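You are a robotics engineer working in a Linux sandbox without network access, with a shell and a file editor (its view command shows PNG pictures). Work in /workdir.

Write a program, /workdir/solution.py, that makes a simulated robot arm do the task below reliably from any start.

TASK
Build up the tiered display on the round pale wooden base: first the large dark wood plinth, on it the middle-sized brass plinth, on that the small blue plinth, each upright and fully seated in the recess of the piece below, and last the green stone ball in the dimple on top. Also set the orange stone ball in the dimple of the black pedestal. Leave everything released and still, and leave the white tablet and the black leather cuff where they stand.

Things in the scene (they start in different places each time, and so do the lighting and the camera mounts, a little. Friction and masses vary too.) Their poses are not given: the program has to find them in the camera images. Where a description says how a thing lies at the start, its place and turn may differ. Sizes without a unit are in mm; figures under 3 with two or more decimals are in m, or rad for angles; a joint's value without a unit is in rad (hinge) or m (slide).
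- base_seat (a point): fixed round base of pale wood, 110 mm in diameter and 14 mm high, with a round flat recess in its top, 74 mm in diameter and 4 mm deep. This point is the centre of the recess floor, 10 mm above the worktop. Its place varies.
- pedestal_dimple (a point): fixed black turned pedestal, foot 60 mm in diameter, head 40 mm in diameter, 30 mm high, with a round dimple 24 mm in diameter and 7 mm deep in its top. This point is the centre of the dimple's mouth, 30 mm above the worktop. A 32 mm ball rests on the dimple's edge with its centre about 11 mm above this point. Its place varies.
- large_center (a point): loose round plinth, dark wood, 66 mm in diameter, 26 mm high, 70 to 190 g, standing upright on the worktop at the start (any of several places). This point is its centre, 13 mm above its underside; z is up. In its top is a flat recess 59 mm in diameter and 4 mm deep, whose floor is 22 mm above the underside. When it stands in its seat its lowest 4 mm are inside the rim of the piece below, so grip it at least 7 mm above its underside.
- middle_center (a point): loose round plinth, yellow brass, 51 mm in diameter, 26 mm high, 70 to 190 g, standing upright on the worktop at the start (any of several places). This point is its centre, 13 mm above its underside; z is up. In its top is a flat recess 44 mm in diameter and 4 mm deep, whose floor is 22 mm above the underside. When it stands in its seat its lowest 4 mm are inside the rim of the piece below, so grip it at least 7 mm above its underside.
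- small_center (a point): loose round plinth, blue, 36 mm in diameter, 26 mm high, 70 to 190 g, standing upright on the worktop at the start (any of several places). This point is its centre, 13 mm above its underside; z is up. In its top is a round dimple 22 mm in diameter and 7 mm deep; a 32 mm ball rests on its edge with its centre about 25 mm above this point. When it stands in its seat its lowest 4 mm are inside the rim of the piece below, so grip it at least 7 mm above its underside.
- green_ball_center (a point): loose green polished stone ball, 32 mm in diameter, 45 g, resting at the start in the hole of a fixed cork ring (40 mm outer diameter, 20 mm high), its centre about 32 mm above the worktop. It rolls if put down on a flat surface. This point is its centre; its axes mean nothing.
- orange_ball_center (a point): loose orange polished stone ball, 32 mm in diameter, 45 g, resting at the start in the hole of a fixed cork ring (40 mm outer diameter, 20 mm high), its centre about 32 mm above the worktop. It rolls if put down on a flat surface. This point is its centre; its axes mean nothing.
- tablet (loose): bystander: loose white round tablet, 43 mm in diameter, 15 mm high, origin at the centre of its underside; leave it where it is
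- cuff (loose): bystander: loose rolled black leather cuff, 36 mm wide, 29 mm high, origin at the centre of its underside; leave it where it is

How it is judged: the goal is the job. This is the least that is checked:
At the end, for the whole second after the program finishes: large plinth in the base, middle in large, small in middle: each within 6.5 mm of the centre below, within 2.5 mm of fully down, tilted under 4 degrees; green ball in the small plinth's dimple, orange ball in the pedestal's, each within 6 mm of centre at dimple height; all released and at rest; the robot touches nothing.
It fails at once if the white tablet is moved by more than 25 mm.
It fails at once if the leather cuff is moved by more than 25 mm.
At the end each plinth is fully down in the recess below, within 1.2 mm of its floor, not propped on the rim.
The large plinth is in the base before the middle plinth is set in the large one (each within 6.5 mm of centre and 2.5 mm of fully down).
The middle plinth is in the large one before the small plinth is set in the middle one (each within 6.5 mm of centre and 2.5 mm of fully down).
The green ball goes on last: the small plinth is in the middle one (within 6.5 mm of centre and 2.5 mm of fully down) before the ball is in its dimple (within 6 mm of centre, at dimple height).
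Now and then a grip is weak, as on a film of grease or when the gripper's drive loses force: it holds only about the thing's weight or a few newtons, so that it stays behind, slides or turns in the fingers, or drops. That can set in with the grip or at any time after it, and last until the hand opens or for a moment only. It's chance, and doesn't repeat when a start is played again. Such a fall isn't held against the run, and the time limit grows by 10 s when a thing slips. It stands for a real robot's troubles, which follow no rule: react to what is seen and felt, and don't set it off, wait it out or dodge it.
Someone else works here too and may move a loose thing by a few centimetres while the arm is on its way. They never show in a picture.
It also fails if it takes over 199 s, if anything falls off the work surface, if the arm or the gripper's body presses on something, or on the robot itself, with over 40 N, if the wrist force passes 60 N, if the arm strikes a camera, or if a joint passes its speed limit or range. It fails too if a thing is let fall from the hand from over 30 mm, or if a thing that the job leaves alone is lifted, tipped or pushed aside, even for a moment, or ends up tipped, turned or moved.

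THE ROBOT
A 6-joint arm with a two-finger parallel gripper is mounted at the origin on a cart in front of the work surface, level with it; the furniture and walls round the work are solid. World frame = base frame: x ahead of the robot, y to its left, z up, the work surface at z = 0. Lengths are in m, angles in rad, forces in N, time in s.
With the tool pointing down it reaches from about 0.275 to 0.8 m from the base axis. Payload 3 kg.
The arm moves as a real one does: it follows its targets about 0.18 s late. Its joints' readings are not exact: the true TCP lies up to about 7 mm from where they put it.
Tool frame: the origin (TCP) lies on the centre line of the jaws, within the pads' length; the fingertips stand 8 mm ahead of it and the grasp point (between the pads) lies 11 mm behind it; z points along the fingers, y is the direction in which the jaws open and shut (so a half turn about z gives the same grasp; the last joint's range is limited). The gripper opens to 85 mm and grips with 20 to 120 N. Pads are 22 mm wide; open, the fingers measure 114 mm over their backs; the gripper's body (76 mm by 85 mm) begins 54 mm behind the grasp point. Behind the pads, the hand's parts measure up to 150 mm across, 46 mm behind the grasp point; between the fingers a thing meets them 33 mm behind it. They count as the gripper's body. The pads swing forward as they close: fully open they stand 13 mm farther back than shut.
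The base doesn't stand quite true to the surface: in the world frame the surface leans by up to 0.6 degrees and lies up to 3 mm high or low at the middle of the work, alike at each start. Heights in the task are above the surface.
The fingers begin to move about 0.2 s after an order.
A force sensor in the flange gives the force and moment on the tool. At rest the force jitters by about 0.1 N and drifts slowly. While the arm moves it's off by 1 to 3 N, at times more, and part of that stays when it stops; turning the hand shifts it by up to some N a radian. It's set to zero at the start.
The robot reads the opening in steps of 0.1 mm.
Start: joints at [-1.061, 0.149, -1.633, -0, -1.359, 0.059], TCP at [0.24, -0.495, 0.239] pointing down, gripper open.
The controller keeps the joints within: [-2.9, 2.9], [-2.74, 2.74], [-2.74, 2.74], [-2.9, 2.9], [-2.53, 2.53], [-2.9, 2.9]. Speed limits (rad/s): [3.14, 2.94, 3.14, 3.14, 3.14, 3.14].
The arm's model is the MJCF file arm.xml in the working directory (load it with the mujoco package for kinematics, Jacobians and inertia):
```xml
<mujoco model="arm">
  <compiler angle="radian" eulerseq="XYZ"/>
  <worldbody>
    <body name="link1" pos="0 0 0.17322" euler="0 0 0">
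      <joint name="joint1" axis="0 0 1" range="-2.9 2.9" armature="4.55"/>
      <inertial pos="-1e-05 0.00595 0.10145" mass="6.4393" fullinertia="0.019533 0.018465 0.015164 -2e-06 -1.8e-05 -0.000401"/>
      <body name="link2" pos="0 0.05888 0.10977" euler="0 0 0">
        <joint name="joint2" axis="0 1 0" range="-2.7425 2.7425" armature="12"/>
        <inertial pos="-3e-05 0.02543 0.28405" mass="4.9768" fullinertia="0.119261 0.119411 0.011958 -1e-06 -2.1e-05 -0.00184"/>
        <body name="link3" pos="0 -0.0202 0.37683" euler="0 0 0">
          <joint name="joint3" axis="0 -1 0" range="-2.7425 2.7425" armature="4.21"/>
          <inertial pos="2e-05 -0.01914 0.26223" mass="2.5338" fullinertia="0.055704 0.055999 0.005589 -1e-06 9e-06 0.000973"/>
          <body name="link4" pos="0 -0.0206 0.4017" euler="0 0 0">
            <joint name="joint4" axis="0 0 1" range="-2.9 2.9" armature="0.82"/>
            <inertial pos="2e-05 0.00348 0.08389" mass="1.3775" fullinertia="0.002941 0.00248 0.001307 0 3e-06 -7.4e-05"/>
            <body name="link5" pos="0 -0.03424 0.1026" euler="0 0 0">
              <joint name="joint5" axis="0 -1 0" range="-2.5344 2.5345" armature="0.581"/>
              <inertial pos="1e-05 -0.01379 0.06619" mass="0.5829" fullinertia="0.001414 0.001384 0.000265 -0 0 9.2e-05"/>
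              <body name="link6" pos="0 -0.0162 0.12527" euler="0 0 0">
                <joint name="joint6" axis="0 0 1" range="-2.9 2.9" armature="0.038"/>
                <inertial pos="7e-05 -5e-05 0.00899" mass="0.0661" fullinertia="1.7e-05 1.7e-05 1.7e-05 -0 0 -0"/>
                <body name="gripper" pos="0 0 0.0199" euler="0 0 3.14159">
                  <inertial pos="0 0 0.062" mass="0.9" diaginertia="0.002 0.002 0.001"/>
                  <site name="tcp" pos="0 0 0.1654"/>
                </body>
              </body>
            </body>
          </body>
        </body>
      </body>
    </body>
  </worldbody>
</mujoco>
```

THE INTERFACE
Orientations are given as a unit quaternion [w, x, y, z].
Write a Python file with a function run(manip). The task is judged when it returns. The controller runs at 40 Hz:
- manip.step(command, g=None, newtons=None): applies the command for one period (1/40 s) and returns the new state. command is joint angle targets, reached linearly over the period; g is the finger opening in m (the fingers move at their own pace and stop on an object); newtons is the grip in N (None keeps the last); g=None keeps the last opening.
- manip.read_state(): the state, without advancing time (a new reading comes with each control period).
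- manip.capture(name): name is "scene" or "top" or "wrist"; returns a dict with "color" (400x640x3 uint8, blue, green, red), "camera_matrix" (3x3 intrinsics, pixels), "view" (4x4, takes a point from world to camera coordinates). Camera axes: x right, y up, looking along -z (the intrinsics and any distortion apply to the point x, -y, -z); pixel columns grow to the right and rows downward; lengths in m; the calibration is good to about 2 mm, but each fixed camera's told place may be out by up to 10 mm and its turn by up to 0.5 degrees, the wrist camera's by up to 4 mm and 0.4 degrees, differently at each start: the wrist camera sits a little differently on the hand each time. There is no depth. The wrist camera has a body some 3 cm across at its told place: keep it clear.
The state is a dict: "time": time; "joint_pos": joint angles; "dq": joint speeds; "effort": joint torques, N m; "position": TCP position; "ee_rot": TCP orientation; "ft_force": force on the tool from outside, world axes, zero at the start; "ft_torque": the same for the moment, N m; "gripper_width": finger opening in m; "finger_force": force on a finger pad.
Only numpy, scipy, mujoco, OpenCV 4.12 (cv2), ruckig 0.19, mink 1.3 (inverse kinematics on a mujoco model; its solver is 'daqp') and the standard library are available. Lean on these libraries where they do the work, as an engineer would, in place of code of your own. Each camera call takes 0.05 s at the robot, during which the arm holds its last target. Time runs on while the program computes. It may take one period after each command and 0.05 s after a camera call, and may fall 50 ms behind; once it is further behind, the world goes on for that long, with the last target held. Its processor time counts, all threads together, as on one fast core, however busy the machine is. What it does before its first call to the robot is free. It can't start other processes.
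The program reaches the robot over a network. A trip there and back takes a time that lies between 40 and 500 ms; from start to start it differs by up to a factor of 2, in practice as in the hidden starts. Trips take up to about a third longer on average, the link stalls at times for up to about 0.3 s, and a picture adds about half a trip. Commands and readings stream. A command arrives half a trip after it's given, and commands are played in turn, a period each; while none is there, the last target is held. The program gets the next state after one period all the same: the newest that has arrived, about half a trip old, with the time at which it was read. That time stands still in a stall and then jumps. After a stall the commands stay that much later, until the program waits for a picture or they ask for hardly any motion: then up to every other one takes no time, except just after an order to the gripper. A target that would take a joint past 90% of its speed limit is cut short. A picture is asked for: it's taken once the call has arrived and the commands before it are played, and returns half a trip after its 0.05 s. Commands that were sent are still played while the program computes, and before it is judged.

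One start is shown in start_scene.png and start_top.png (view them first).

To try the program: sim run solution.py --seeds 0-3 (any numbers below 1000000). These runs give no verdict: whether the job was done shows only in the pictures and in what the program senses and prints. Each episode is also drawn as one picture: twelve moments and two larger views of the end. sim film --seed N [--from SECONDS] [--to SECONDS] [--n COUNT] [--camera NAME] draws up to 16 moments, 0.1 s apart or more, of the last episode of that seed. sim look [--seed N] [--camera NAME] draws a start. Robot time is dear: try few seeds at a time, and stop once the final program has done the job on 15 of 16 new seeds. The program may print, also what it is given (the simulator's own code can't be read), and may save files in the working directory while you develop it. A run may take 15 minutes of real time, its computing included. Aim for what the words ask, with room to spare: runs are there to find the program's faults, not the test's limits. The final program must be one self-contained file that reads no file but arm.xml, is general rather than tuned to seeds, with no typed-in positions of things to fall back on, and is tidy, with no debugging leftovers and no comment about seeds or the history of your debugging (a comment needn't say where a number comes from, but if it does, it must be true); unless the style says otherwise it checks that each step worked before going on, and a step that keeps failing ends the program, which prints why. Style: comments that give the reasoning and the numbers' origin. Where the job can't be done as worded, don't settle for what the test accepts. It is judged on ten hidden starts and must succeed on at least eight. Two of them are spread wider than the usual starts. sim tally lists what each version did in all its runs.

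View /workdir/start_scene.png

View /workdir/start_top.png

```bash
cd /workdir; ls -la; cat arm.xml | head -5; sim --help; sim run --help; sim look --help; sim film --help; nproc; python --version
```

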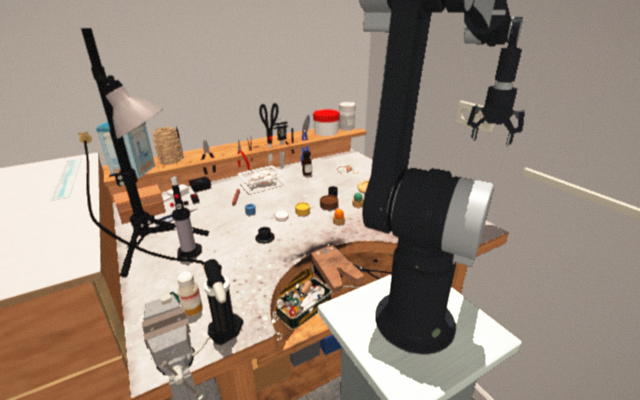

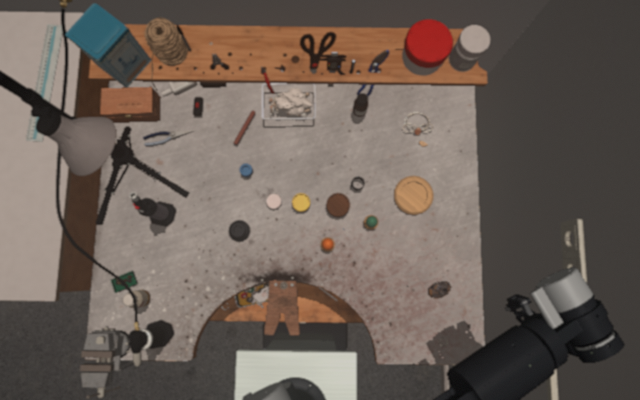

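```text
total 720
drwxr-xr-x  3 agent agent   4096 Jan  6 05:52 .
drwxr-xr-x 23 root  root    4096 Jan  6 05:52 ..
-rw-r--r--  1 agent agent   2088 Jan  1  1970 arm.xml
drwxr-xr-x  2 agent agent   4096 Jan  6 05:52 pics
-rw-r--r--  1 agent agent 424460 Jan  1  1970 start_scene.png
-rw-r--r--  1 agent agent 293674 Jan  1  1970 start_top.png
<mujoco model="arm">
  <compiler angle="radian" eulerseq="XYZ"/>
  <worldbody>
    <body name="link1" pos="0 0 0.17322" euler="0 0 0">
      <joint name="joint1" axis="0 0 1" range="-2.9 2.9" armature="4.55"/>
usage: sim [-h] {run,look,film,tally} ...

positional arguments:
  {run,look,film,tally}

options:
  -h, --help            show this help message and exit
usage: sim run [-h] [--seeds SEEDS] [--film] program

positional arguments:
  program

options:
  -h, --help     show this help message and exit
  --seeds SEEDS
  --film
usage: sim look [-h] [--seed SEED] [--camera CAMERA]

options:
  -h, --help       show this help message and exit
  --seed SEED
  --camera CAMERA
usage: sim film [-h] [--seed SEED] [--from START] [--to STOP] [--n N]
                [--camera CAMERA]

options:
  -h, --help       show this help message and exit
  --seed SEED
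  --from START
  --to STOP
  --n N
  --camera CAMERA
4
Python 3.13.15
```

```bash
cd /workdir; for s in 1 2 3 4 5 6; do sim look --seed $s --camera top; done; sim look --seed 1 --camera wrist; ls pics; sim tally
```

```text
picture: /workdir/pics/look_1.png
picture: /workdir/pics/look_2.png
picture: /workdir/pics/look_3.png
picture: /workdir/pics/look_4.png
picture: /workdir/pics/look_5.png
picture: /workdir/pics/look_6.png
picture: /workdir/pics/look_7.png
look_1.png
look_2.png
look_3.png
look_4.png
look_5.png
look_6.png
look_7.png
no runs yet
```

```bash
cd /workdir; python -c "
import cv2,numpy as np
im=[cv2.imread(f'pics/look_{i}.png') for i in range(1,8)]
print([i.shape for i in im])
cv2.imwrite('m.png',np.vstack([np.hstack(im[i:i+2]) for i in (0,2,4)]))"
```

View /workdir/m.png

View /workdir/pics/look_7.png

```text
[(400, 640, 3), (400, 640, 3), (400, 640, 3), (400, 640, 3), (400, 640, 3), (400, 640, 3), (400, 640, 3)]
```

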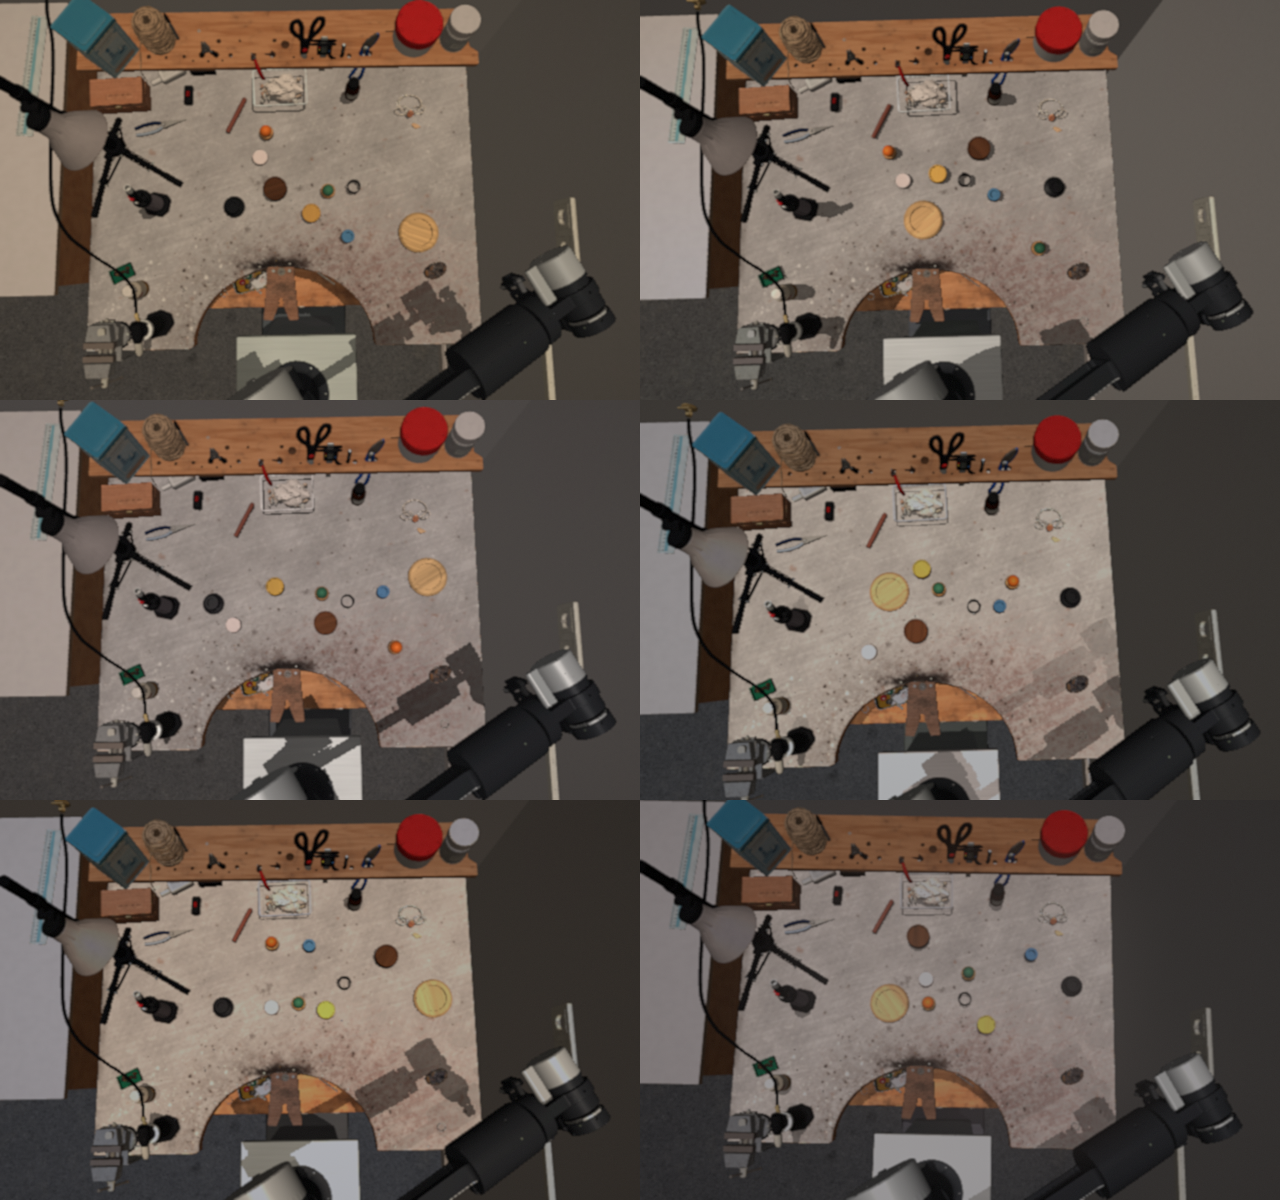

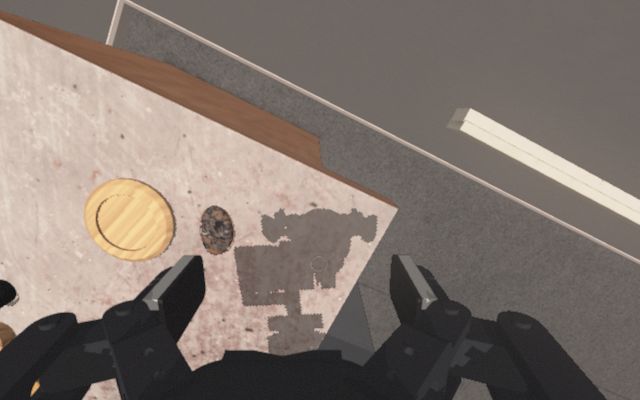

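```bash
cd /workdir; mkdir -p dev data; cat > dev/p1.py <<'E'
import numpy as np, pickle, time
np.set_printoptions(precision=4,suppress=True)
def run(m):
    s=m.read_state(); print(s)
    out={}
    for n in ('top','scene','wrist'):
        c=m.capture(n); out[n]=c; print(n,{k:v for k,v in c.items() if k!='color'}, np.linalg.inv(c['view']), m.read_state()['time'])
    q=s['joint_pos']
    for i in range(60):
        s=m.step(q,g=0.0,newtons=20)
        if i%3==0: print(i,s['time'],s['gripper_width'],s['finger_force'],s['ft_force'])
    out['closed']=m.capture('wrist'); out['s']=s
    pickle.dump(out,open('data/p1.pkl','wb'))
E
sim run dev/p1.py --seeds 1; ls data pics
```

```text
seed 1: ran (3.73 s)
  peaks (forces smoothed over 0.04 s; joint_speed as a share of its limit): {'wrist_N': 0.08, 'joint_speed': 0.0}
  printed:
    {'time': 0.0, 'joint_pos': array([-1.0611,  0.1496, -1.6335,  0.0001, -1.3595,  0.0589]), 'dq': array([-0.0002,  0.0007, -0.0004,  0.0004,  0.0017,  0.0014]), 'effort': array([ -0.1714, -34.7281,  20.1669,  -0.7158,   0.0016,   0.0112]), 'position': array([ 0.2395, -0.4948,  0.2387]), 'ee_rot': array([-0.0003,  0.8473, -0.5312, -0.0004]), 'ft_force': array([0., 0., 0.]), 'ft_torque': array([0.0111, 0.0074, 0.0042]), 'finger_force': 0.0, 'gripper_width': 0.085412}
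    top {'camera_matrix': array([[489.7089,   0.    , 319.1341],
           [  0.    , 489.7089, 196.6498],
           [  0.    ,   0.    ,   1.    ]]), 'view': array([[-0.0191, -0.9998,  0.0017, -0.0477],
           [ 0.9912, -0.0187,  0.1309, -0.5132],
           [-0.1308,  0.0042,  0.9914, -1.2902],
           [ 0.    ,  0.    ,  0.    ,  1.    ]])} [[-0.0191  0.9912 -0.1308  0.339 ]
     [-0.9998 -0.0187  0.0042 -0.0518]
     [ 0.0017  0.1309  0.9914  1.3464]
     [ 0.      0.      0.      1.    ]] 0.1667
    scene {'camera_matrix': array([[352.177 ,   0.    , 316.4267],
           [  0.    , 352.177 , 193.2478],
           [  0.    ,   0.    ,   1.    ]]), 'view': array([[-0.4839, -0.875 , -0.0115,  0.2308],
           [ 0.3843, -0.2243,  0.8955, -0.2632],
           [-0.7862,  0.429 ,  0.4448, -0.7523],
           [ 0.    ,  0.    ,  0.    ,  1.    ]])} [[-0.4839  0.3843 -0.7862 -0.3786]
     [-0.875  -0.2243  0.429   0.4656]
     [-0.0115  0.8955  0.4448  0.573 ]
     [ 0.      0.      0.      1.    ]] 0.4
    wrist {'camera_matrix': array([[312.4735,   0.    , 317.0232],
           [  0.    , 312.4735, 199.9256],
           [  0.    ,   0.    ,   1.    ]]), 'view': array([[-0.8996, -0.4367,  0.0005, -0.0068],
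           [ 0.4194, -0.8642, -0.2779, -0.4913],
           [ 0.1218, -0.2498,  0.9606, -0.5319],
           [ 0.    ,  0.    ,  0.    ,  1.    ]])} [[-0.8996  0.4194  0.1218  0.2647]
     [-0.4367 -0.8642 -0.2498 -0.5604]
     [ 0.0005 -0.2779  0.9606  0.3744]
     [ 0.      0.      0.      1.    ]] 0.6333
    0 0.6583 0.085412 0.0 [ 0.1327 -0.0464 -0.1169]
    3 0.7333 0.085412 0.0 [-0.0143  0.0662  0.0749]
    6 0.8 0.085412 0.0 [0.0796 0.0499 0.0455]
    9 0.8833 0.085412 0.0 [-0.0102  0.0994 -0.0802]
    12 0.9583 0.085412 0.0 [-0.0204  0.1906  0.0534]
    15 1.0333 0.077683 0.0 [-0.0163 -0.0707  0.121 ]
    18 1.1083 0.06746500000000001 0.0 [-0.1811  0.1732  0.1275]
    21 1.1833 0.056592 0.0 [-0.0069  0.1405  0.188 ]
    24 1.2583 0.045195000000000006 0.0 [-0.0145  0.1871  0.0309]
    27 1.3333 0.033536 0.0 [-0.0436  0.0761  0.0707]
    30 1.4083 0.021615000000000002 0.0 [0.0016 0.048  0.0092]
    33 1.4667 0.012314000000000002 0.0 [0.1161 0.1225 0.0711]
    36 1.5583 0.000393 0.0 [-0.2429 -0.1133  0.1308]
    39 1.6333 0.0 0.0 [0.0112 0.2652 0.119 ]
    42 1.7 0.0 0.0 [0.0108 0.0314 0.0886]
    45 1.7833 0.0 0.0 [ 0.0444 -0.0243 -0.0361]
    48 1.8583 0.0 0.0 [0.0439 0.0089 0.0749]
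    51 1.9333 0.0 0.0 [ 0.0623 -0.1508 -0.1465]
    54 2.0 0.0 0.0 [ 0.0626 -0.096   0.1055]
    57 2.0833 0.0 0.0 [0.1015 0.1462 0.0836]
seed 1 drawn, picture: /workdir/pics/film_1_1.png
1 run
data:
p1.pkl

pics:
film_1_1.png
look_1.png
look_2.png
look_3.png
look_4.png
look_5.png
look_6.png
look_7.png
```

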